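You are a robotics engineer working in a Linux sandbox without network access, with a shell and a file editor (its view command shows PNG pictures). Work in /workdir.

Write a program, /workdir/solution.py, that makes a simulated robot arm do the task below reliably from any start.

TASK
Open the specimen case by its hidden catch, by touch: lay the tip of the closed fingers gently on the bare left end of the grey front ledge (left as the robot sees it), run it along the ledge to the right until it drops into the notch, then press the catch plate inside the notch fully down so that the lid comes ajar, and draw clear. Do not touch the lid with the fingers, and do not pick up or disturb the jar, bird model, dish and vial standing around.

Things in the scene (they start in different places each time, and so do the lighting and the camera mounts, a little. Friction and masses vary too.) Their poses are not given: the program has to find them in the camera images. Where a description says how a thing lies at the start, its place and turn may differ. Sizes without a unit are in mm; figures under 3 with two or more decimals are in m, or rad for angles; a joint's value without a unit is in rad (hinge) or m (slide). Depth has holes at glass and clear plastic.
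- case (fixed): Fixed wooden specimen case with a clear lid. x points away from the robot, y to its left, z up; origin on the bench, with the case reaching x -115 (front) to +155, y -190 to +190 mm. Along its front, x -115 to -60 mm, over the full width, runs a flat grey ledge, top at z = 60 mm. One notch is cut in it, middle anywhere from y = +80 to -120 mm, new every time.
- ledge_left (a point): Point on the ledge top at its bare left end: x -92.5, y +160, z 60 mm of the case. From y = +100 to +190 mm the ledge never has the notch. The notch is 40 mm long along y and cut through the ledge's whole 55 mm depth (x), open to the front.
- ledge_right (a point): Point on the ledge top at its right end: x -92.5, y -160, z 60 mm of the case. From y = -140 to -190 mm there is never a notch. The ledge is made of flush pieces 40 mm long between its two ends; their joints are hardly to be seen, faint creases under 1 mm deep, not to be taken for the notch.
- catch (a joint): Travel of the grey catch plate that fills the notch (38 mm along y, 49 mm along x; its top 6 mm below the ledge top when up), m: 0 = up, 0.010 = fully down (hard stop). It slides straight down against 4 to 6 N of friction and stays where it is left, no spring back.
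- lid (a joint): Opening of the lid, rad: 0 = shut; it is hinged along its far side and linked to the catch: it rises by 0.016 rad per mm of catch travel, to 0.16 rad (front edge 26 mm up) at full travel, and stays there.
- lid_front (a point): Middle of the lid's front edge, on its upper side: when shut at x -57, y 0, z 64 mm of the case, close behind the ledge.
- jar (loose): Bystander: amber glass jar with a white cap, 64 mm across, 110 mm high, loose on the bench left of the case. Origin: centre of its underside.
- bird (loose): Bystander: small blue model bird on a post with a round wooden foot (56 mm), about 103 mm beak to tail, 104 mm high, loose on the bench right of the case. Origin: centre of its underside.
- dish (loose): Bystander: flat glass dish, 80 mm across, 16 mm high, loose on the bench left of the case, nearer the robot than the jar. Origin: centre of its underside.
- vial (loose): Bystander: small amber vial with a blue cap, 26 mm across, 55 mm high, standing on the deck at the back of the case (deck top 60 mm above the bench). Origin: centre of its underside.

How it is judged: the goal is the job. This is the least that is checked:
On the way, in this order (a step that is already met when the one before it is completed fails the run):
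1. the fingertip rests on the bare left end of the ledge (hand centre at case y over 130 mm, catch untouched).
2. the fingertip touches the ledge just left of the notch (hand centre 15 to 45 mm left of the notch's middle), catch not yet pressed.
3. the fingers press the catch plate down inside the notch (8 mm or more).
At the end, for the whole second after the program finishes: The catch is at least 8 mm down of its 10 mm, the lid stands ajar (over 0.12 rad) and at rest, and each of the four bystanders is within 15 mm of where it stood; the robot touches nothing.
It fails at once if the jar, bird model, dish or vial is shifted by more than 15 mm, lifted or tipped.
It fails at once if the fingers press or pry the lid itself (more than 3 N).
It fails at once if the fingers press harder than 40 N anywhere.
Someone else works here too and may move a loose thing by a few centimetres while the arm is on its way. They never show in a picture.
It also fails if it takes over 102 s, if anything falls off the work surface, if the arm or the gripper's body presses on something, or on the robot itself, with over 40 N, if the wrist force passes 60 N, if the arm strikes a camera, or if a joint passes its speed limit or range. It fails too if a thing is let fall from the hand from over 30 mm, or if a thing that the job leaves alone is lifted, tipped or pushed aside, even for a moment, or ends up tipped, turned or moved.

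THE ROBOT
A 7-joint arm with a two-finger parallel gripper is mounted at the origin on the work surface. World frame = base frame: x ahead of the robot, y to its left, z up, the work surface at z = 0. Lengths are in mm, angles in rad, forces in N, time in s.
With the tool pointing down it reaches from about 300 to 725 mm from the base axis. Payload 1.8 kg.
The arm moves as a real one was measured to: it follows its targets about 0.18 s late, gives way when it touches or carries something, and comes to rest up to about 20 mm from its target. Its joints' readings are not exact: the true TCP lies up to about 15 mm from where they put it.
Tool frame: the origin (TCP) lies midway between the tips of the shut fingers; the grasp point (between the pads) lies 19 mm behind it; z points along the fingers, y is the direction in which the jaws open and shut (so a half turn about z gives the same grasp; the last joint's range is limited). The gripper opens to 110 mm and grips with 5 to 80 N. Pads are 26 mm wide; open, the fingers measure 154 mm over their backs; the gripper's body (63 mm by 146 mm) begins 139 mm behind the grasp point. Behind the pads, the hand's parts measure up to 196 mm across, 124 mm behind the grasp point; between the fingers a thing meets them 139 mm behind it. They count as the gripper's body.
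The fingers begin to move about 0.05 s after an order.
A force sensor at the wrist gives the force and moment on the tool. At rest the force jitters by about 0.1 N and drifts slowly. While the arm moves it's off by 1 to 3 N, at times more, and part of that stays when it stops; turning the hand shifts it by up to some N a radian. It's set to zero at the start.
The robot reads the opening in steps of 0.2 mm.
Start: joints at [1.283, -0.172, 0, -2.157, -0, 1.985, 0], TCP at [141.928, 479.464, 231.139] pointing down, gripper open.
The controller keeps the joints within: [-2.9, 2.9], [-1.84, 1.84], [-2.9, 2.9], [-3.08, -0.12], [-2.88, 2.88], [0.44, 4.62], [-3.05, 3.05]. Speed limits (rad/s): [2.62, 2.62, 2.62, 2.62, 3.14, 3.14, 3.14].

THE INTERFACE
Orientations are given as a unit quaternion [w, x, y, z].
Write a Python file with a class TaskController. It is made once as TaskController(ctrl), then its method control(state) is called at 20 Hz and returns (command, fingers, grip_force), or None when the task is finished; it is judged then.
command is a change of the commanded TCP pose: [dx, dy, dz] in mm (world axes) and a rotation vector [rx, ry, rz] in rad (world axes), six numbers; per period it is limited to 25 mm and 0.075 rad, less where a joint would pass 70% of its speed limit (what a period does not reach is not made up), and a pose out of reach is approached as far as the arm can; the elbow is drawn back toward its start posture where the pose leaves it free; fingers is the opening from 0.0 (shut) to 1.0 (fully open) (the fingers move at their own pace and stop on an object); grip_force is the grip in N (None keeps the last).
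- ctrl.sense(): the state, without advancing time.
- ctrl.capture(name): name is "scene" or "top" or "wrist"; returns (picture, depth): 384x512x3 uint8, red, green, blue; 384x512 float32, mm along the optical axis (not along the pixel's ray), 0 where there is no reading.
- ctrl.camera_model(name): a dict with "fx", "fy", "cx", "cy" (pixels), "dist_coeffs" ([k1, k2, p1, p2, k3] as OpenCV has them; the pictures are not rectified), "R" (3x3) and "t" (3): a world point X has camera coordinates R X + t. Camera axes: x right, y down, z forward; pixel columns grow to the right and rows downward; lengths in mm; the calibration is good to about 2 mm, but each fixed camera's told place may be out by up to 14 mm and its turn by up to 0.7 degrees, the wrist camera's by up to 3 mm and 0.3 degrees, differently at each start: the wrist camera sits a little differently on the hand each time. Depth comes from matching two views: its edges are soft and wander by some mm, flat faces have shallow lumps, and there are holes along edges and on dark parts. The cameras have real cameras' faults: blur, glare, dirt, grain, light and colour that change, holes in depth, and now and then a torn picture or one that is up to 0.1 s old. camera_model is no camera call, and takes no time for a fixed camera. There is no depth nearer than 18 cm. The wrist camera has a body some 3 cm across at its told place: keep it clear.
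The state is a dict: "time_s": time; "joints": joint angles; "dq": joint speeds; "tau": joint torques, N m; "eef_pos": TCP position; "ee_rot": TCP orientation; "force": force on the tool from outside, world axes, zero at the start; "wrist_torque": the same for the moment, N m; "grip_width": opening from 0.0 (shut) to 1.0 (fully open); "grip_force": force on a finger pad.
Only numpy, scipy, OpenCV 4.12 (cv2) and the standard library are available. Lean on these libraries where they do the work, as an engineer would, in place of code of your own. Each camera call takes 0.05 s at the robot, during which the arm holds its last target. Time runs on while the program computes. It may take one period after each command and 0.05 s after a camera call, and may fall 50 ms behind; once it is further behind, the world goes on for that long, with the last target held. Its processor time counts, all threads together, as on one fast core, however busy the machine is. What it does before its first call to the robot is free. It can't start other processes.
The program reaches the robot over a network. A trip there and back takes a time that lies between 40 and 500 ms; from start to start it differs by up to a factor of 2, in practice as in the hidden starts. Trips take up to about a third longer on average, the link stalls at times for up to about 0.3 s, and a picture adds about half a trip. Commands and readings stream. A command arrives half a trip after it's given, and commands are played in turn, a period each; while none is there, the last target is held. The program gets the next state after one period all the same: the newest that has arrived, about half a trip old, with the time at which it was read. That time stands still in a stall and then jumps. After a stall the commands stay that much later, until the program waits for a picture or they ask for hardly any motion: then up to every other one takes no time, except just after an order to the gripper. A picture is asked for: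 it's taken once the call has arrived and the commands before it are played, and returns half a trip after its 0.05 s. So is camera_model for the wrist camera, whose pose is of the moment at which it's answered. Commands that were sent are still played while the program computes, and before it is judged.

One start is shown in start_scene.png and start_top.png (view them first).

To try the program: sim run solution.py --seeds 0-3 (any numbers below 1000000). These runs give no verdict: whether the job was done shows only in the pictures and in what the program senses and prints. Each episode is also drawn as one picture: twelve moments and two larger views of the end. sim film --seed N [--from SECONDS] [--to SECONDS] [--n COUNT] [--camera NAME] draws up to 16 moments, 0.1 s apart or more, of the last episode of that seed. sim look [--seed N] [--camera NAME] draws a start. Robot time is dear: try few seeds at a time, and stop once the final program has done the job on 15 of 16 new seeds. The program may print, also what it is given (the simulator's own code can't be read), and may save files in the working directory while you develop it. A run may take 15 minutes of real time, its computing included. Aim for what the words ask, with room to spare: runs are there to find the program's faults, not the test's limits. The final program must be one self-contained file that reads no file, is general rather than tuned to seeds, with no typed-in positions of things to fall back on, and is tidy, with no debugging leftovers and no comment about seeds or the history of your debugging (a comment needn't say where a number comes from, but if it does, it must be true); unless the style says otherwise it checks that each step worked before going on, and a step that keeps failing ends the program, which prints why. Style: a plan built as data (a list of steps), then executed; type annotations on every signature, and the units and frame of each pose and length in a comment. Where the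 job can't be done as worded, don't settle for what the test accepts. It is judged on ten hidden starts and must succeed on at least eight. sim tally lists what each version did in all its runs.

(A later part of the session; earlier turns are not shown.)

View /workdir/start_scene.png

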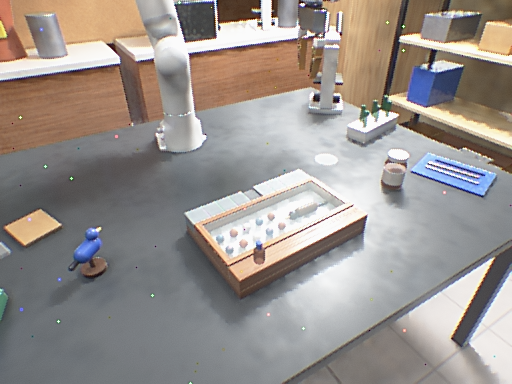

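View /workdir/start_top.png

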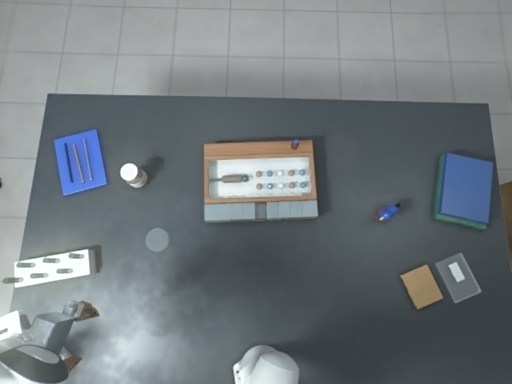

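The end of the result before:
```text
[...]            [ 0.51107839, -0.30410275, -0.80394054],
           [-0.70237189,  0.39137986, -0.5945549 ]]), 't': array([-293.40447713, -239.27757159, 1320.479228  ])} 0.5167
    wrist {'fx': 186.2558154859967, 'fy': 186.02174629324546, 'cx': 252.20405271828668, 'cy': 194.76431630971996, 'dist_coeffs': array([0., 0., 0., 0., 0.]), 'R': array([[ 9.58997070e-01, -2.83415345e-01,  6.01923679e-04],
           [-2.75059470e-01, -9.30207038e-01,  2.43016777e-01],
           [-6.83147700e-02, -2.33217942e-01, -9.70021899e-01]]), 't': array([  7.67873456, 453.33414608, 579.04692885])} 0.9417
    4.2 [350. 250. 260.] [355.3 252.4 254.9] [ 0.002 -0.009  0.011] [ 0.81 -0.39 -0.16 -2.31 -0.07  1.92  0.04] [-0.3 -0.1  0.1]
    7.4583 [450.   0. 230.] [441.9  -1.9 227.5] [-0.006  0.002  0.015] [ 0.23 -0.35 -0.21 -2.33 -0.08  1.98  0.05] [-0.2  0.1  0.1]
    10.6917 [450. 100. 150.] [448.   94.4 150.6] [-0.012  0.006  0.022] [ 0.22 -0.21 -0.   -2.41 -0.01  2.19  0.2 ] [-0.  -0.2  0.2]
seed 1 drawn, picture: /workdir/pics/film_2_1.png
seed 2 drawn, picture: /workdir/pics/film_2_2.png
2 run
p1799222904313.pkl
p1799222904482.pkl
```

```bash
cd /workdir; cat > v.py <<'E'
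import pickle,glob,cv2,numpy as np
from scipy.spatial.transform import Rotation as Ro
def rot(q): return Ro.from_quat([q[1],q[2],q[3],q[0]])
def cloud(d,m):
    K=np.array([[m['fx'],0,m['cx']],[0,m['fy'],m['cy']],[0,0,1]])
    v,u=np.mgrid[:384,:512]
    n=cv2.undistortPoints(np.c_[u.ravel(),v.ravel()].astype(np.float32)[:,None],K,np.array(m['dist_coeffs'])).reshape(384,512,2)
    P=np.dstack([n*d[...,None],d]); W=(P-m['t'])@m['R']; W[d==0]=np.nan; return W
def hm(W,lo=-20,hi=100):
    z=W[...,2]; c=cv2.applyColorMap(np.clip(np.nan_to_num((z-lo)/(hi-lo))*255,0,255).astype(np.uint8),cv2.COLORMAP_TURBO); c[np.isnan(z)]=0; return c
if __name__=='__main__':
  for i,f in enumerate(sorted(glob.glob('data/p*'))):
    D=pickle.load(open(f,'rb')); rows=[]
    for k in ('top','w1','w2','s2'):
        im,d,m,st=D[k]; rows.append(np.vstack([im[...,::-1],hm(cloud(d,m))]))
        if k[0]=='w':
            R=rot(st['ee_rot']).as_matrix(); C=-m['R'].T@m['t']
            print(R.T@(C-st['eef_pos']), np.round(m['R']@R,3))
    cv2.imwrite(f'm{i}.png',np.hstack(rows))
E
python3 v.py
```

View /workdir/m0.png

View /workdir/m1.png

View /workdir/pics/film_2_1.png

```text
[  80.26693248   -8.21654131 -222.12011116] [[ 0.     1.    -0.001]
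 [-0.971  0.    -0.24 ]
 [-0.24   0.001  0.971]]
[  80.26530079   -8.2058574  -222.129031  ] [[ 0.     1.    -0.001]
 [-0.971  0.    -0.24 ]
 [-0.24   0.001  0.971]]
[  80.26408209   -8.20220024 -222.13750376] [[ 0.     1.    -0.001]
 [-0.971  0.    -0.24 ]
 [-0.24   0.001  0.971]]
[  80.26146356   -8.20787432 -222.12767636] [[ 0.     1.    -0.001]
 [-0.971  0.    -0.24 ]
 [-0.24   0.001  0.971]]
```

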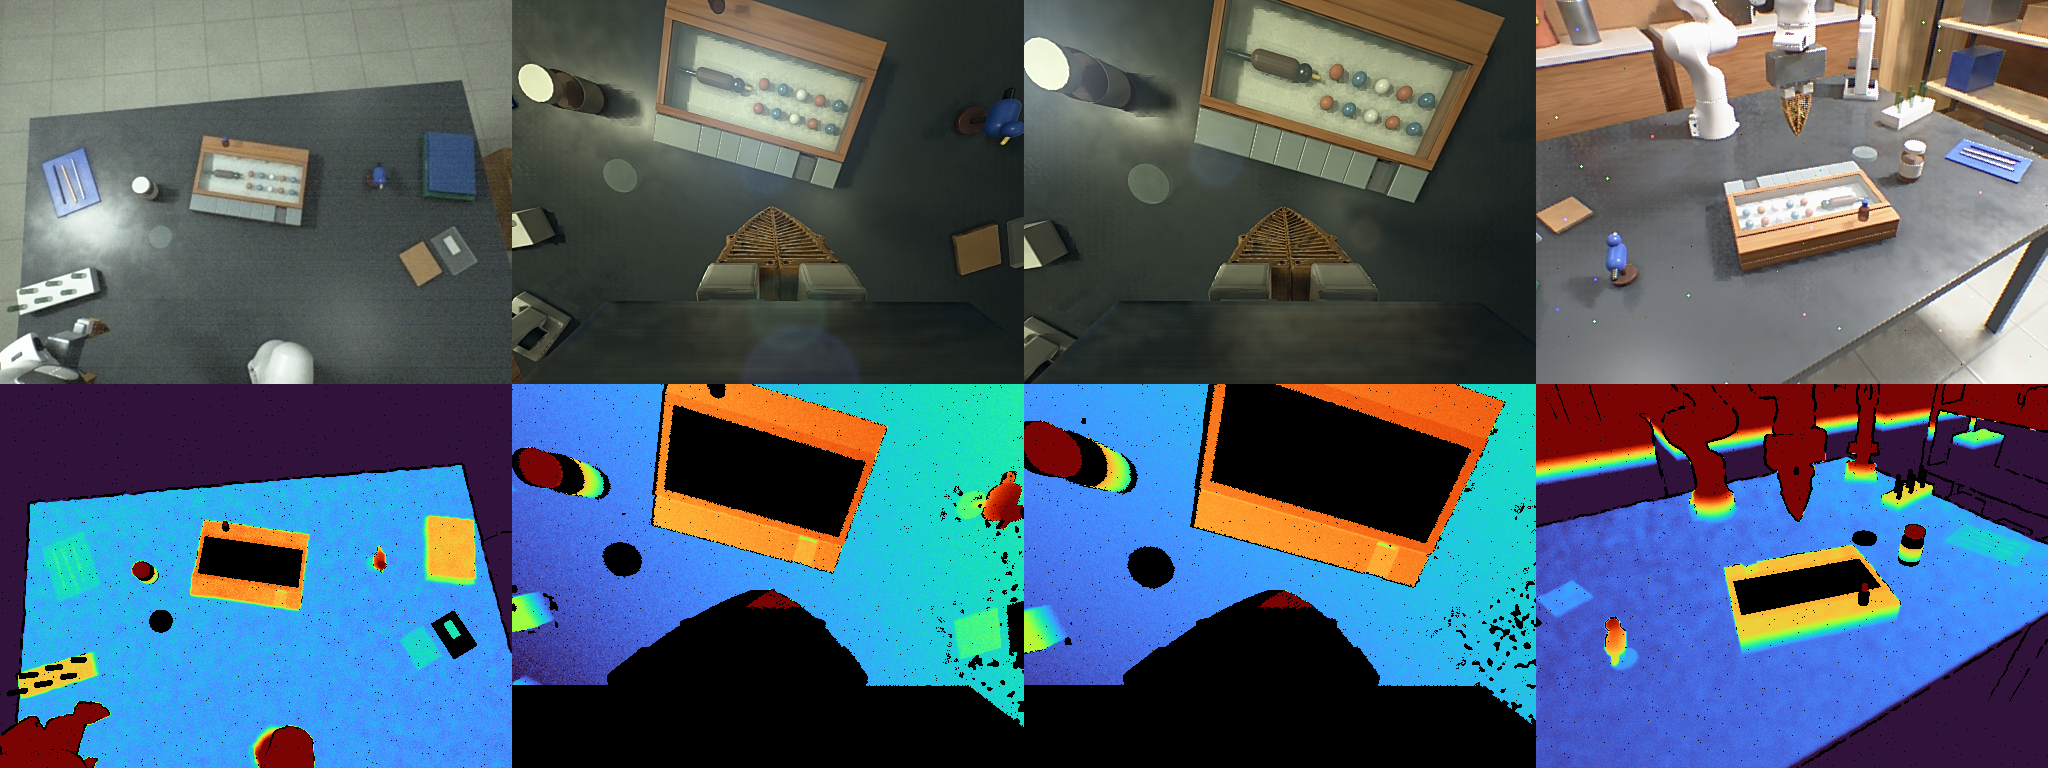

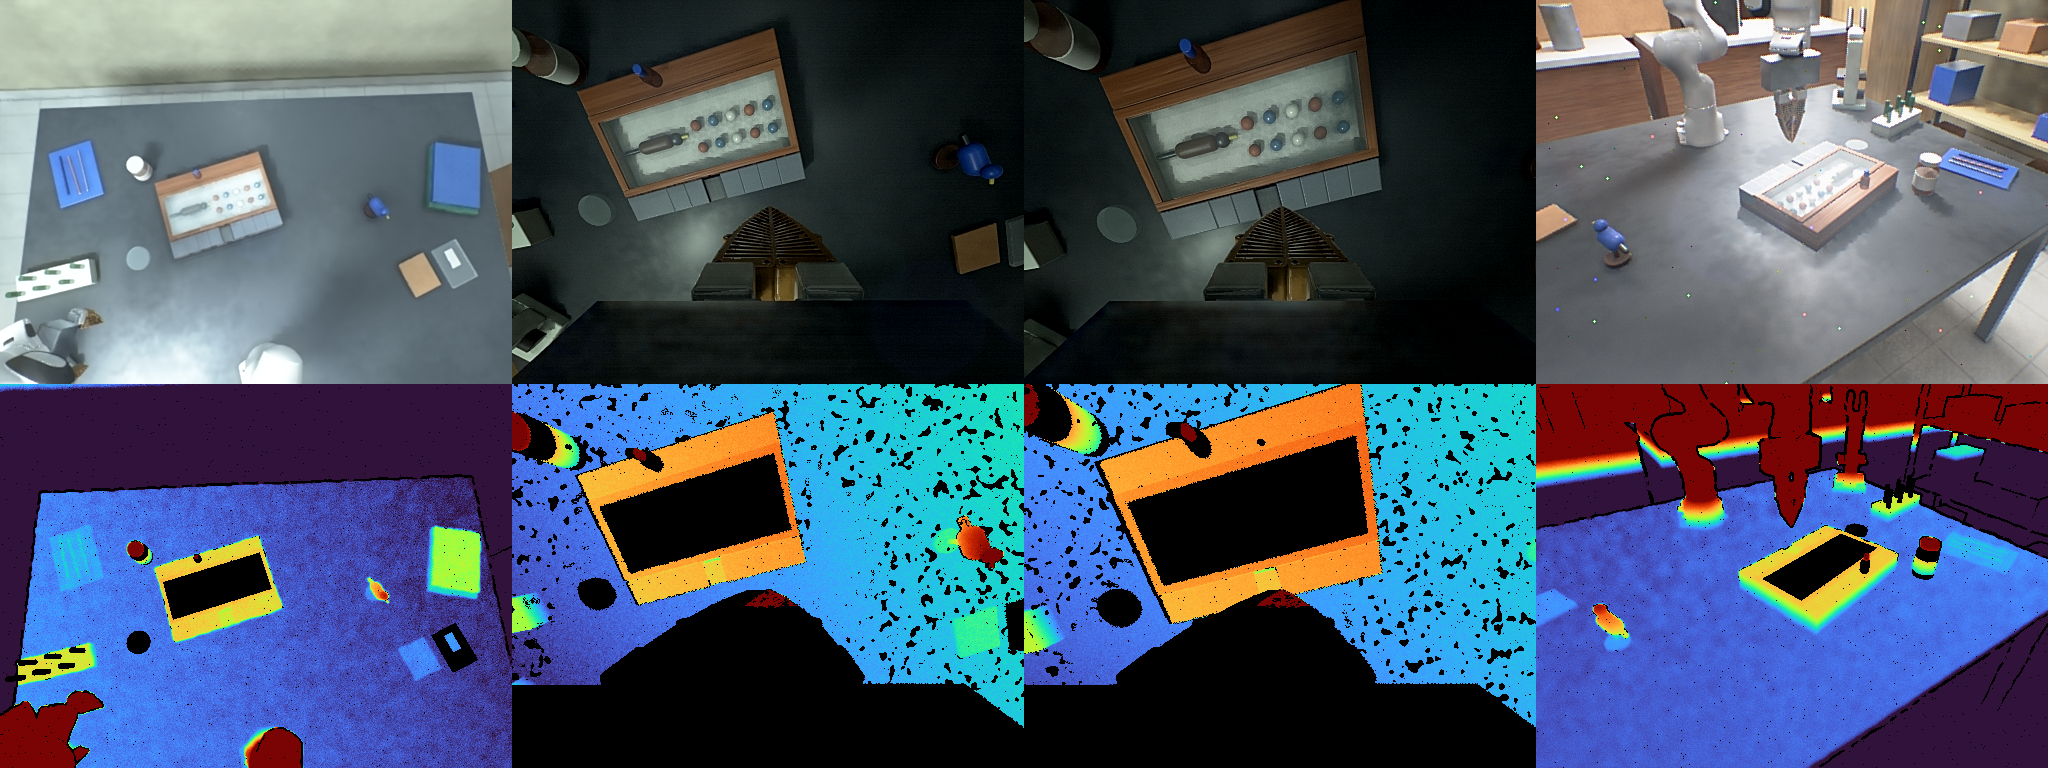

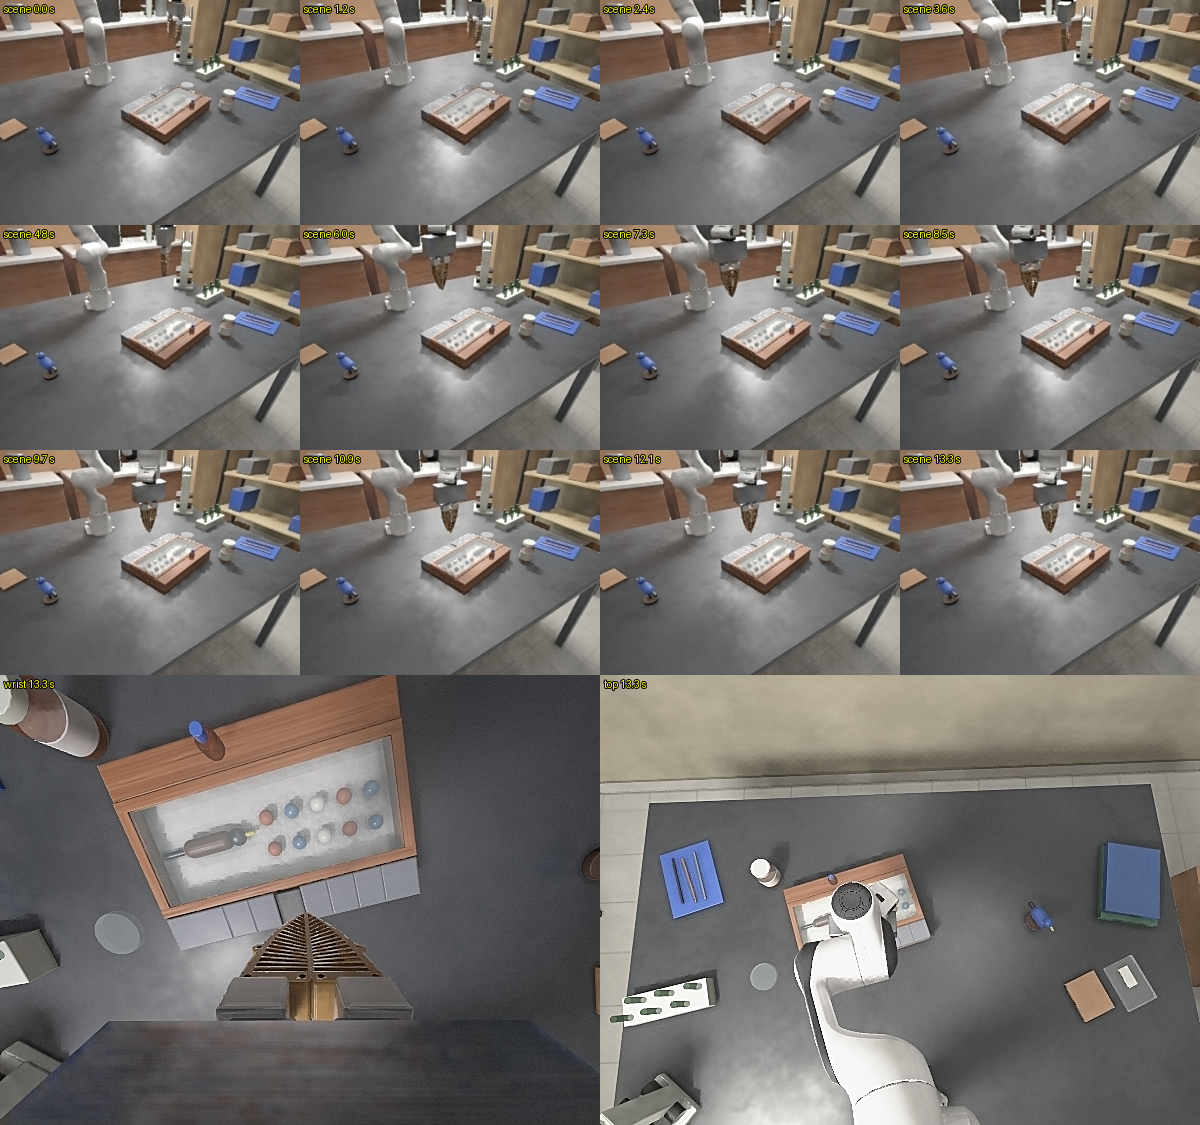

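```bash
cd /workdir; cat > a.py <<'E'
from v import *
np.set_printoptions(suppress=True,precision=3,linewidth=200)
def fit(P):
    k=np.ones(len(P),bool)
    for i in range(8):
        A=np.c_[P[:,0]-500,P[:,1],np.ones(len(P))]; c=np.linalg.lstsq(A[k],P[k,2],rcond=None)[0]; r=P[:,2]-A@c; k=abs(r)<2.5*r[k].std()
    return c,r[k].std()
out=[]
for i,f in enumerate(sorted(glob.glob('data/p*'))):
    D=pickle.load(open(f,'rb')); rows=[]
    for k in ('top','scene','wrist','w1','w2'):
        im,d,m,st=D[k]; W=cloud(d,m); P=W.reshape(-1,3); P=P[np.isfinite(P[:,2])]
        P=P[(P[:,0]>100)&(P[:,0]<850)&(abs(P[:,1])<600)]
        c,s=fit(P[abs(P[:,2]-5)<30]); print(k,c,s)
        W[...,2]-=c[0]*(W[...,0]-500)+c[1]*W[...,1]+c[2]
        if k in('w1','w2','top'):
            P=W.reshape(-1,3); P=P[np.isfinite(P[:,2])]; P=P[(abs(P[:,0]-600)<250)&(abs(P[:,1])<300)&(abs(P[:,2]-60)<10)]; print('  top',fit(P))
            rows.append(np.vstack([hm(W,-8,8),hm(W,48,72)]))
        if k=='w2':
            W=cloud(d,m); R=rot(st['ee_rot']).as_matrix(); T=(W-st['eef_pos'])@R
            for v in range(204,226,2):
                t=T[v,225:300]; t=t[np.isfinite(t[:,0])&(t[:,2]<15)]
                if len(t): print(v,len(t),np.median(t,0),t[:,1].min(),t[:,1].max())
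            out.append(cv2.resize(im[190:270,200:320,::-1],None,fx=7,fy=7,interpolation=cv2.INTER_CUBIC))
    cv2.imwrite(f'm{i}.png',np.hstack(rows))
    L=D['log']; print(np.diff([s['time_s'] for s in L])[:80])
cv2.imwrite('m.png',np.hstack(out))
E
python3 a.py
```

View /workdir/m0.png

View /workdir/m.png

```text
top [0.004 0.003 6.76 ] 2.389038968682033
  top (array([ 0.004,  0.003, 60.178]), np.float64(3.0389083807052213))
scene [ 0.     0.011 -2.492] 1.2522744378470854
wrist [ 0.029  0.007 12.881] 1.4466844978583053
w1 [ 0.016 -0.024  6.312] 1.4434755997901128
  top (array([ 0.003,  0.001, 60.602]), np.float64(2.2084067219051837))
w2 [ 0.019 -0.019  8.256] 1.1072298011618256
  top (array([ 0.007,  0.001, 60.431]), np.float64(2.198741271211468))
208 9 [10.858  1.381 -8.15 ] -4.710826222383373 6.214095518454163
210 14 [ 10.823   1.593 -15.59 ] -7.125814790483502 9.295285393529301
212 23 [ 10.306   0.626 -21.18 ] -12.742321790143922 18.40104307746489
214 27 [ 10.179  -1.547 -27.517] -15.86895839906316 16.16420362582726
216 37 [ 10.044   0.137 -33.445] -18.739761098713263 23.612306734165376
218 40 [ 10.214  -0.54  -39.843] -20.459491074827636 26.678269480611323
220 44 [ 10.566  -0.727 -46.326] -22.061144197129256 24.82770573772211
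222 45 [ 10.674  -2.412 -51.873] -28.027982953785358 25.737797967477146
224 8 [  9.297   4.348 -53.585] -19.904663206983145 21.731258647283052
[1.    0.05  0.05  0.033 0.067 0.05  0.058 0.05  0.05  0.05  0.05  0.05  0.058 0.042 0.033 0.067 0.033 0.058 0.05  0.058 0.05  0.042 0.058 0.05  0.05  0.05  0.05  0.05  0.042 0.025 0.083 0.05  0.042
 0.058 0.058 0.042 0.042 0.05  0.042 0.067 0.05  0.05  0.05  0.05  0.042 0.058 0.05  0.025 0.058 0.067 0.05  0.058 0.05  0.033 0.058 0.042 0.05  0.058 0.05  0.05  0.05  0.025 0.075 0.042 0.05  0.058
 0.05  0.042 0.067 0.042 0.05  0.05  0.05  0.058 0.042 0.025 0.    0.    0.175 0.05 ]
top [-0.003  0.01  -7.344] 2.388207313182728
  top (array([ 0.004,  0.   , 60.464]), np.float64(2.9781299605400964))
scene [ 0.003  0.006 -5.784] 1.1932417215869684
wrist [ 0.025  0.007 10.275] 1.4282532176302023
w1 [ 0.014 -0.021  4.991] 1.43611738148372
  top (array([ 0.001, -0.001, 61.09 ]), np.float64(2.202369174239628))
w2 [ 0.017 -0.015  6.929] 1.1035088592317952
  top (array([ 0.001, -0.001, 61.344]), np.float64(2.0262620457924063))
206 2 [12.129 -1.562 -4.161] -2.187451485340187 -0.9363338829231749
208 10 [ 11.611  -1.803 -10.489] -8.29119287209589 5.104597672203522
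210 18 [ 11.535  -3.05  -17.726] -12.920621174524797 9.614481386777221
212 21 [ 11.228  -3.765 -23.836] -14.941791241106385 12.06313235393116
214 17 [ 11.6    -1.842 -31.461] -18.954057055666702 17.37618103143448
216 31 [ 11.391   1.292 -37.081] -21.858252413801736 20.514661018457062
218 40 [ 11.38   -4.699 -42.891] -24.41372765618726 21.826220742966758
220 41 [ 11.347  -2.324 -48.299] -25.77048278172926 21.574292126610924
222 13 [  9.932   4.598 -50.064] -18.235860107718874 15.20623591858175
[1.075 0.033 0.067 0.042 0.05  0.058 0.033 0.05  0.042 0.042 0.083 0.042 0.042 0.05  0.05  0.067 0.05  0.05  0.017 0.05  0.033 0.092 0.05  0.058 0.042 0.058 0.05  0.05  0.05  0.05  0.042 0.05  0.05
 0.033 0.067 0.05  0.058 0.05  0.05  0.042 0.058 0.033 0.05  0.05  0.05  0.058 0.058 0.042 0.05  0.05  0.05  0.042 0.05  0.058 0.042 0.05  0.067 0.042 0.058 0.042 0.05  0.042 0.058 0.033 0.067 0.05
 0.05  0.042 0.05  0.058 0.042 0.05  0.067 0.042 0.05  0.05  0.042 0.05  0.05  0.042]
```

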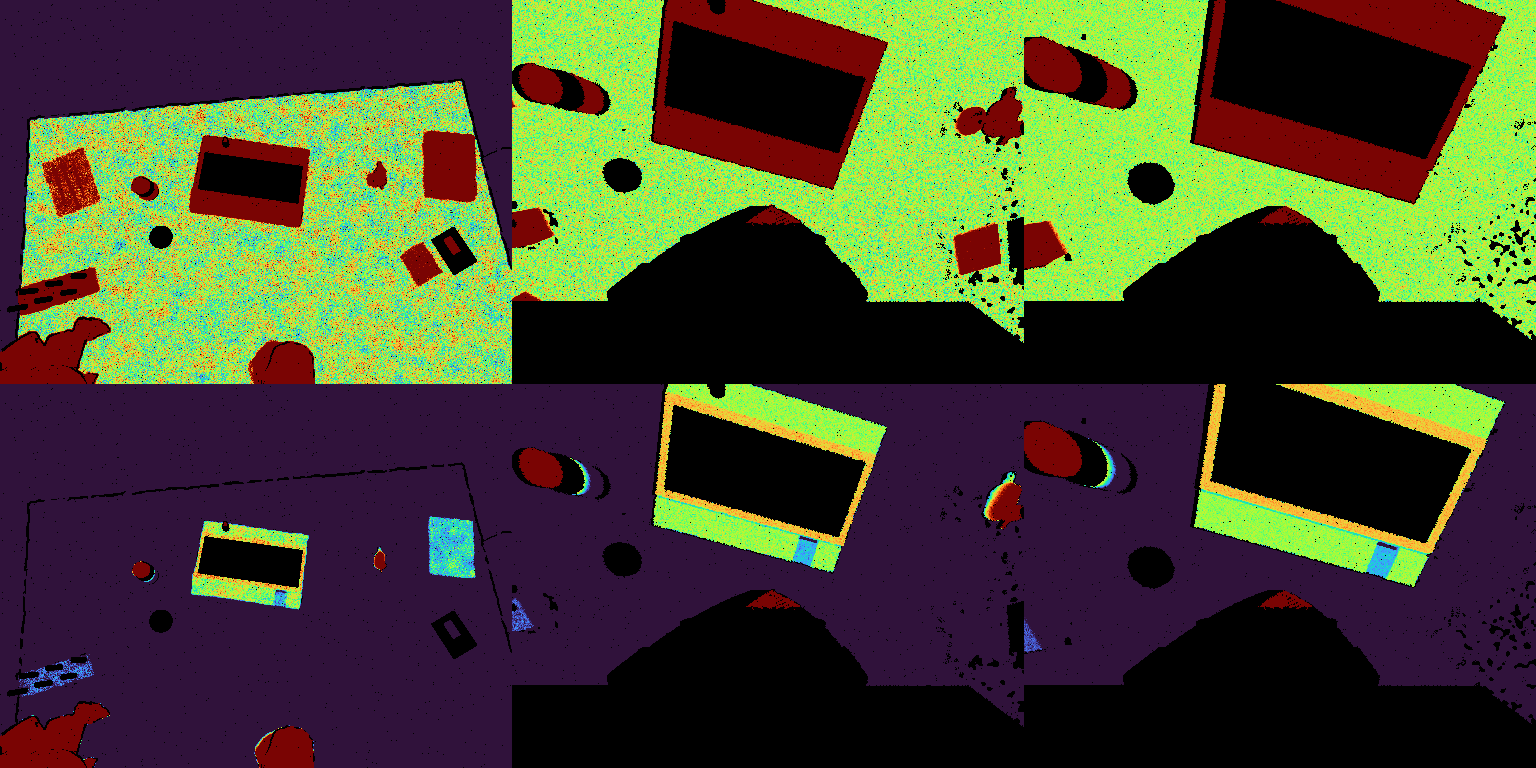

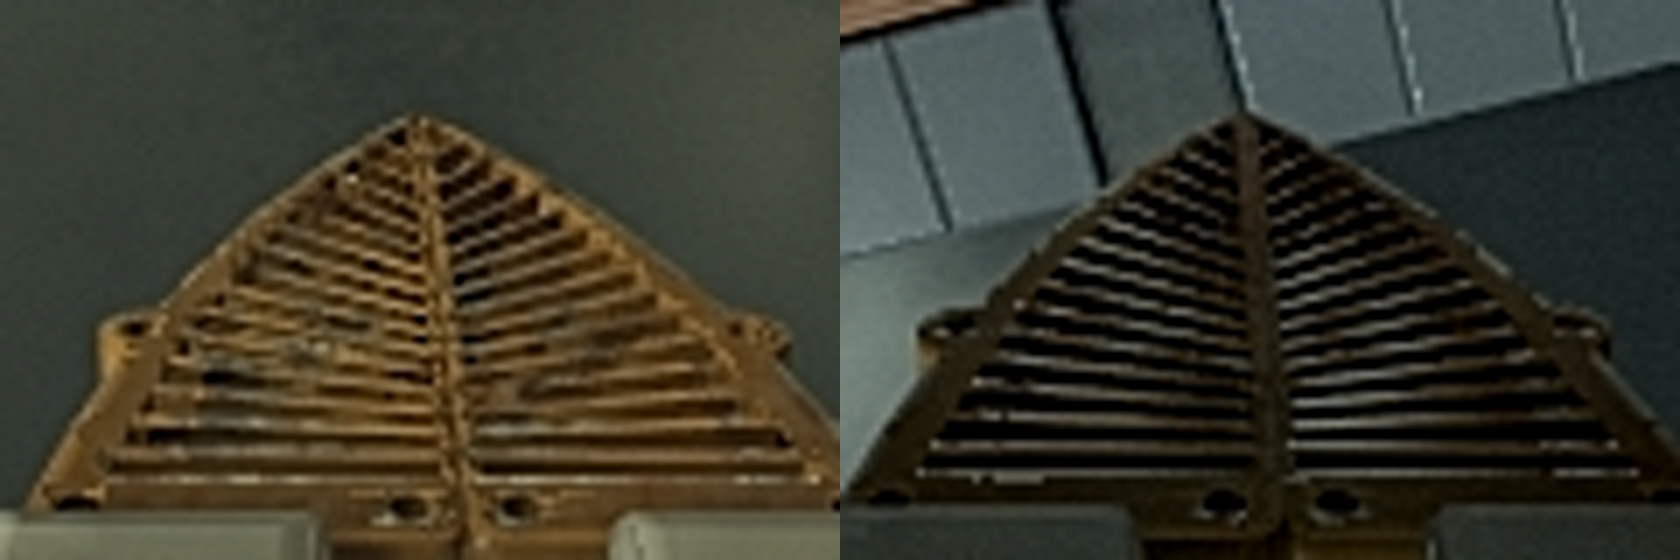

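```bash
cd /workdir; cat > part_a.py <<'E'
"""Open the specimen case by feeling along its ledge for the catch and pressing it.

Units: mm, rad, N, s.  Frames:
  world  the robot's base frame, as the arm's joint readings give it;
  case   origin on the bench, x from the ledge to the back, y to the left, z up;
  tool   origin between the fingertips, z along the fingers, y along the jaws' travel.
The cameras place the case; the notch is found by touch.
"""
from collections import deque
from dataclasses import dataclass
from typing import Any, Callable, Generator, Optional

import cv2
import numpy as np
from scipy.optimize import least_squares
from scipy.spatial.transform import Rotation

Array = np.ndarray
Command = tuple[Array, float, float]  # pose change (mm, rad; world), finger opening, grip (N)
Motion = Generator[Command, None, None]

PERIOD = 0.05  # s

# The case: mm, case frame.
FRONT_X, BACK_X, HALF_WIDTH = -115.0, 155.0, 190.0
LEDGE_BACK_X, LEDGE_Z = -60.0, 60.0
TRACK_X, START_Y = -92.5, 160.0  # the line the tip follows, and where it is laid down
NOTCH_Y_RANGE = (-120.0, 80.0)  # of the notch's middle
NOTCH_LENGTH, NOTCH_DEPTH, CATCH_TRAVEL = 40.0, 6.0, 10.0
LID_FRONT_X, LID_Z = -57.0, 64.0
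LID_RISE = 26.0  # of the lid's front edge at full travel


class StepFailed(Exception):
    """A step did not do what it was meant to; the message says why."""


@dataclass(frozen=True)
class Frame:
    """A rigid frame: its axes and origin (mm) in the world frame."""

    rotation: Rotation
    origin: Array

    def to_world(self, points: Array) -> Array:
        return self.rotation.apply(points) + self.origin

    def to_local(self, points: Array) -> Array:
        return (points - self.origin) @ self.rotation.as_matrix()

    def moved(self, x: float, y: float, yaw: float) -> "Frame":
        """This frame shifted (mm) and turned (rad) within its own x-y plane."""
        return Frame(self.rotation * Rotation.from_euler("z", yaw), self.to_world(np.array([x, y, 0.0])))


# ---------------------------------------------------------------- vision

def depth_points(depth: Array, model: dict[str, Any]) -> Array:
    """The depth picture's readings as N x 3 points (mm, world)."""
    rows, cols = np.nonzero(depth > 0)
    if len(rows) < 5000:
        raise StepFailed("the picture has hardly any depth")
    matrix = np.array([[model["fx"], 0, model["cx"]], [0, model["fy"], model["cy"]], [0, 0, 1.0]])
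    pixels = np.column_stack([cols, rows]).astype(np.float32)[:, None]
    rays = cv2.undistortPoints(pixels, matrix, np.asarray(model["dist_coeffs"], float))[:, 0]
    in_camera = np.column_stack([rays, np.ones(len(rays))]) * depth[rows, cols, None]
    return (in_camera - model["t"]) @ np.asarray(model["R"])


def bench_frame(points: Array) -> Frame:
    """A frame lying in the bench top as seen in these points (mm, world)."""
    low = points[np.abs(points[:, 2]) < 35.0]
    if len(low) < 2000:
        raise StepFailed("the bench is not in view")
    low = low[:: len(low) // 2000]
    design = np.column_stack([low[:, :2], np.ones(len(low))])
    plane = least_squares(lambda c: design @ c - low[:, 2], [0.0, 0.0, np.median(low[:, 2])],
                          jac=lambda c: design, loss="soft_l1", x_scale=[0.003, 0.003, 1.0]).x
    tilt, _ = Rotation.align_vectors([[-plane[0], -plane[1], 1.0]], [[0.0, 0.0, 1.0]])
    return Frame(tilt, np.array([0.0, 0.0, plane[2]]))


def find_case(points: Array) -> Frame:
    """Rough case frame from a view of the whole bench (mm, world), by matching its outline."""
    cell, size, corner = 5.0, (220, 300), np.array([0.0, -750.0])  # mm; cells; mm, bench frame
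    bench = bench_frame(points)
    local = bench.to_local(points)

    def occupied(mask: Array) -> Array:
        index = ((local[mask, :2] - corner) // cell).astype(int)
        index = index[np.all((index >= 0) & (index < size), axis=1)]
        grid = np.zeros(size, np.float32)
        grid[index[:, 0], index[:, 1]] = 1.0
        return grid

    evidence = occupied(np.abs(local[:, 2] - LEDGE_Z) < 12.0) - occupied(np.abs(local[:, 2]) < 20.0)
    reach = 56  # cells from the template's middle to its side
    gx, gy = np.mgrid[-reach:reach + 1, -reach:reach + 1] * cell
    half_depth = (BACK_X - FRONT_X) / 2
    matches = []
    for yaw in np.radians(np.arange(-60.0, 60.1, 3.0)):
        outside = np.maximum(np.abs(gx * np.cos(yaw) + gy * np.sin(yaw)) - half_depth,
                             np.abs(gy * np.cos(yaw) - gx * np.sin(yaw)) - HALF_WIDTH)
        template = np.select([outside < 0.0, outside < 25.0], [1.0, -1.0]).astype(np.float32)
        _, score, _, (col, row) = cv2.minMaxLoc(cv2.matchTemplate(evidence, template, cv2.TM_CCORR))
        matches.append((score / np.abs(template).sum(), row, col, yaw))
    score, row, col, yaw = max(matches)
    if score < 0.3:
        raise StepFailed(f"nothing on the bench has the case's outline (match {score:.2f})")
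    x, y = corner + (np.array([row, col]) + reach + 0.5) * cell
    return bench.moved(x, y, yaw).moved(-(FRONT_X + BACK_X) / 2, 0.0, 0.0)


def rim_points(top: Array, axis: int, sign: float, stations: Array) -> Array:
    """The outermost of the points `top` (N x 2, mm) along sign * axis, one for each 10 mm strip."""
    rim = []
    for station in stations:
        strip = top[np.abs(top[:, 1 - axis] - station) < 5.0]
        if len(strip) >= 15:
            rim.append(strip[np.argsort(sign * strip[:, axis])[-2]])
    return np.array(rim).reshape(-1, 2)


def refine_case(points: Array, guess: Frame) -> Frame:
    """Case frame from a close view (mm, world): its front and side rims are fitted to the outline."""
    bench = bench_frame(points)
    x, y, _ = bench.to_local(guess.origin)
    heading = bench.rotation.inv().apply(guess.rotation.apply([1.0, 0.0, 0.0]))
    case = bench.moved(x, y, np.arctan2(heading[1], heading[0]))
    points = points[np.abs(bench.to_local(points)[:, 2] - LEDGE_Z) < 9.0]
    along_front, along_side = np.arange(-170.0, 171.0, 10.0), np.arange(-100.0, 101.0, 10.0)
    for margin in (35.0, 10.0):  # mm beyond the expected outline
        top = case.to_local(points)[:, :2]
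        top = top[(top[:, 0] > FRONT_X - margin) & (np.abs(top[:, 1]) < HALF_WIDTH + margin)]
        front = rim_points(top[top[:, 0] < LEDGE_BACK_X], 0, -1.0, along_front)
        sides = np.vstack([rim_points(top[sign * top[:, 1] > 140.0], 1, sign, along_side) for sign in (1.0, -1.0)])
        if len(front) < 12 or len(sides) < 10:
            raise StepFailed("too little of the case's outline is in view")

        def misfit(pose: Array) -> Array:
            turn = Rotation.from_euler("z", pose[2]).as_matrix()[:2, :2]
            return np.concatenate([((front - pose[:2]) @ turn)[:, 0] - FRONT_X,
                                   np.abs(((sides - pose[:2]) @ turn)[:, 1]) - HALF_WIDTH])

        fit = least_squares(misfit, np.zeros(3), loss="soft_l1", x_scale=[1.0, 1.0, 0.005])
        case = case.moved(*fit.x)
    spread = np.percentile(np.abs(fit.fun), 70)
    if spread > 3.0:
        raise StepFailed(f"the outline seen is {spread:.1f} mm off the case's")
    return case


def lid_rise(points: Array, case: Frame) -> float:
    """Height (mm) of the lid's front rail above its shut place, from a close view (mm, world)."""
    x, y, z = case.to_local(points).T
    rail = z[(x > LID_FRONT_X + 3.0) & (x < LID_FRONT_X + 14.0) & (np.abs(y) < 160.0)
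             & (z > LEDGE_Z - 5.0) & (z < LID_Z + LID_RISE + 10.0)]
    if len(rail) < 100:
        raise StepFailed("the lid's front rail is not in view")
    return float(np.median(rail) - LID_Z)

E
cat > t.py <<'E'
from part_a import *
import pickle,glob,time
np.set_printoptions(suppress=True,precision=2)
def sh(c): return c.origin, c.rotation.as_euler('xyz',degrees=True)
for f in sorted(glob.glob('data/p*')):
    D=pickle.load(open(f,'rb'))
    for k in('scene','top'):
        t=time.process_time(); c=find_case(depth_points(*D[k][1:3])); print(k,*sh(c),time.process_time()-t)
    for k in('w1','w2'):
        t=time.process_time(); P=depth_points(*D[k][1:3]); r=refine_case(P,c); print(k,*sh(r),lid_rise(P,r),time.process_time()-t)
        L=r.to_local(P); L=L[(abs(L[:,2]-60)<9)&(abs(L[:,1])<200)&(L[:,0]>-130)&(L[:,0]<170)]; print('   ',np.percentile(L[:,0],[.1,99.9]),np.percentile(L[:,1],[.1,99.9]))
E
python3 t.py
```

```text
scene [588.18  42.67  -1.88] [  0.63   0.15 -15.  ] 0.35854159200000013
top [608.17  32.67   7.59] [  0.24  -0.23 -15.  ] 0.3647609310000002
w1 [601.29  14.67   7.49] [ -1.13  -1.17 -14.19] -0.18793487327639014 0.13931435800000003
    [-116.17  154.79] [-190.53  189.37]
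w2 [601.92  19.99   9.78] [ -0.79  -1.29 -13.82] -0.07102603323659196 0.12571484500000008
    [-115.7   154.29] [-191.99  190.02]
scene [523.18 142.32  -4.53] [ 0.33 -0.19 15.  ] 0.36356696999999993
top [508.18 162.32  -5.52] [ 0.64  0.04 15.  ] 0.3633387920000004
w1 [525.83 132.54   2.72] [-1.36 -0.45 15.4 ] 0.1216047279168464 0.12619306800000007
    [-116.93  155.69] [-189.98  190.16]
w2 [526.9  137.1    5.33] [-1.11 -0.73 15.55] 0.16685676798371674 0.09936218499999994
    [-116.88  155.05] [-190.58  191.14]
```

```bash
cd /workdir; cat part_a.py > exp.py; cat >> exp.py <<'E'
import pickle,time
def rot(q): return Rotation.from_quat([q[1],q[2],q[3],q[0]])
DOWN=Rotation.from_euler('x',np.pi)
class TaskController:
    def __init__(s,ctrl):
        s.c=ctrl; s.g=s.run(); s.D={}; s.log=[]; s.ph='start'; s.p=np.zeros(3)
    def control(s,st):
        s.st=st; s.log.append((s.ph,s.p.copy(),st))
        r=next(s.g,None)
        if r is None:
            s.D['log']=s.log; pickle.dump(s.D,open(f'data/e{int(time.time()*1000)}.pkl','wb'))
        return r
    def cap(s,n,k):
        im,d=s.c.capture(n); m=s.c.camera_model(n); s.D[k]=(im,d,m,s.c.sense()); return depth_points(d,m)
    def step(s,dp,dr=np.zeros(3)):
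        s.p=s.p+dp; s.R=Rotation.from_rotvec(dr)*s.R
        yield (np.r_[dp,dr],0.0,30)
    def hold(s,n):
        for i in range(n): yield from s.step(np.zeros(3))
    def move(s,p,R,n):
        dp=np.array(p)-s.p; dr=(R*s.R.inv()).as_rotvec()
        u=np.linspace(0,1,n+1); u=u*u*(3-2*u)
        for a in np.diff(u): yield from s.step(dp*a,dr*a)
        yield from s.hold(15)
    def servo(s,p,n):
        for i in range(n): yield from s.step(0.06*(p-s.st['eef_pos']))
        yield from s.hold(8)
    def run(s):
        s.p=np.array(s.st['eef_pos']); s.R=rot(s.st['ee_rot'])
        c=find_case(s.cap('top','top'))
        yaw=c.rotation.as_euler('xyz')[2]; R=Rotation.from_euler('z',yaw)*DOWN
        yield from s.move(c.to_world(np.array([-130,60,220.])),R,70)
        P=s.cap('wrist','w1'); c=refine_case(P,find_case(P))
        R=c.rotation*DOWN; g=c.to_world(np.array([TRACK_X,START_Y,95.]))
        yield from s.move(g,R,35); s.ph='servo'; yield from s.servo(g,30)
        c=refine_case(s.cap('wrist','w2'),c); s.D['case']=(c.rotation.as_matrix(),c.origin)
        g=c.to_world(np.array([TRACK_X,START_Y,72.])); yield from s.move(g+s.p-s.st['eef_pos'],R,20); yield from s.servo(g,20)
        f0=s.st['force'].copy(); s.D['f0']=f0; s.ph='touch'
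        loc=lambda: c.to_local(s.st['eef_pos']); F=lambda: s.st['force'][2]-f0[2]
        for i in range(200):
            if F()>2.5: break
            l=loc(); yield from s.step(c.rotation.apply([0.03*(TRACK_X-l[0]),0.03*(START_Y-l[1]),-0.2]))
        s.ph='rest'; yield from s.hold(20)
        s.ph='slide'
        for i in range(700):
            l=loc()
            if l[1]<-140 or np.linalg.norm(s.st['force']-f0)>16: break
            yield from s.step(c.rotation.apply([0.04*(TRACK_X-l[0]),-0.5,np.clip(0.03*(F()-4),-0.2,0.4)]))
            if i==40: z0=l[2]
            if i>40:
                z0+=0.02*(l[2]-z0)
                if l[2]<z0-3.5: break
        s.ph='stop'; yield from s.hold(20); s.cap('wrist','w3')
        s.ph='up'; yield from s.move(s.p+[0,0,60],R,30); s.cap('wrist','w4')
E
sim run exp.py --seeds 3-4
cat > pl.py <<'E'
import pickle,sys,glob,numpy as np,cv2
def plot(series,t,ph,W=1500,H=170):
    out=[]
    for name,ys in series:
        im=np.full((H,W,3),255,np.uint8); lo=min(np.min(y) for y in ys); hi=max(np.max(y) for y in ys)+1e-6
        X=lambda v:(50+(v-t[0])/(t[-1]-t[0])*(W-60)); Y=lambda v:H-8-(v-lo)/(hi-lo)*(H-16)
        stp=[s for s in(0.01,.1,.5,1,2,5,10,20,50,100) if (hi-lo)/s<9][0]
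        for v in np.arange(np.ceil(lo/stp)*stp,hi,stp):
            cv2.line(im,(50,int(Y(v))),(W,int(Y(v))),(220,)*3); cv2.putText(im,f'{v:g}',(2,int(Y(v))+4),0,.4,(0,0,0))
        for v in range(int(t[0])+1,int(t[-1])+1,2): cv2.line(im,(int(X(v)),0),(int(X(v)),H),(235,)*3); cv2.putText(im,str(v),(int(X(v)),H-2),0,.35,(0,0,0))
        for i in range(1,len(t)):
            if ph[i]!=ph[i-1]: cv2.line(im,(int(X(t[i])),0),(int(X(t[i])),H),(150,)*3); cv2.putText(im,ph[i][:9],(int(X(t[i])),24),0,.35,(90,0,90))
        for y,c in zip(ys,[(0,0,220),(0,150,0),(220,0,0)]): cv2.polylines(im,[np.c_[X(t),Y(y)].astype(np.int32)],False,c,1,cv2.LINE_AA)
        cv2.putText(im,name,(55,12),0,.45,(0,0,0)); im[-1]=0; out.append(im)
    return np.vstack(out)
if __name__=='__main__':
  for i,f in enumerate(sorted(glob.glob('data/e*'))[-2:]):
    D=pickle.load(open(f,'rb')); R,o=D['case']; L=[l for l in D['log'] if l[0] in('touch','rest','slide','stop')]
    t=np.array([l[2]['time_s'] for l in L]); P=(np.array([l[2]['eef_pos'] for l in L])-o)@R; C=(np.array([l[1] for l in L])-o)@R; F=(np.array([l[2]['force'] for l in L])-D['f0'])@R
    cv2.imwrite(f'm{i}.png',plot([('x,cmd',[P[:,0],C[:,0]]),('y',[P[:,1]]),('ycmd-y',[C[:,1]-P[:,1]]),('z,cmd',[P[:,2],C[:,2]]),('z',[np.minimum(P[:,2],63)]),('F',list(F.T))],t,[l[0] for l in L]))
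E
python3 pl.py
```

View /workdir/m0.png

View /workdir/m1.png

```text
seed 3: ran (41.16 s, 0.17 s of it while the program computed)
  peaks (forces smoothed over 0.04 s; joint_speed as a share of its limit): {'wrist_N': 6.95, 'joint_speed': 0.17}
seed 4: ran (35.78 s, 0.18 s of it while the program computed)
  peaks (forces smoothed over 0.04 s; joint_speed as a share of its limit): {'wrist_N': 7.01, 'joint_speed': 0.15}
seed 3 drawn, picture: /workdir/pics/film_4_3.png
seed 4 drawn, picture: /workdir/pics/film_4_4.png
2 run
```

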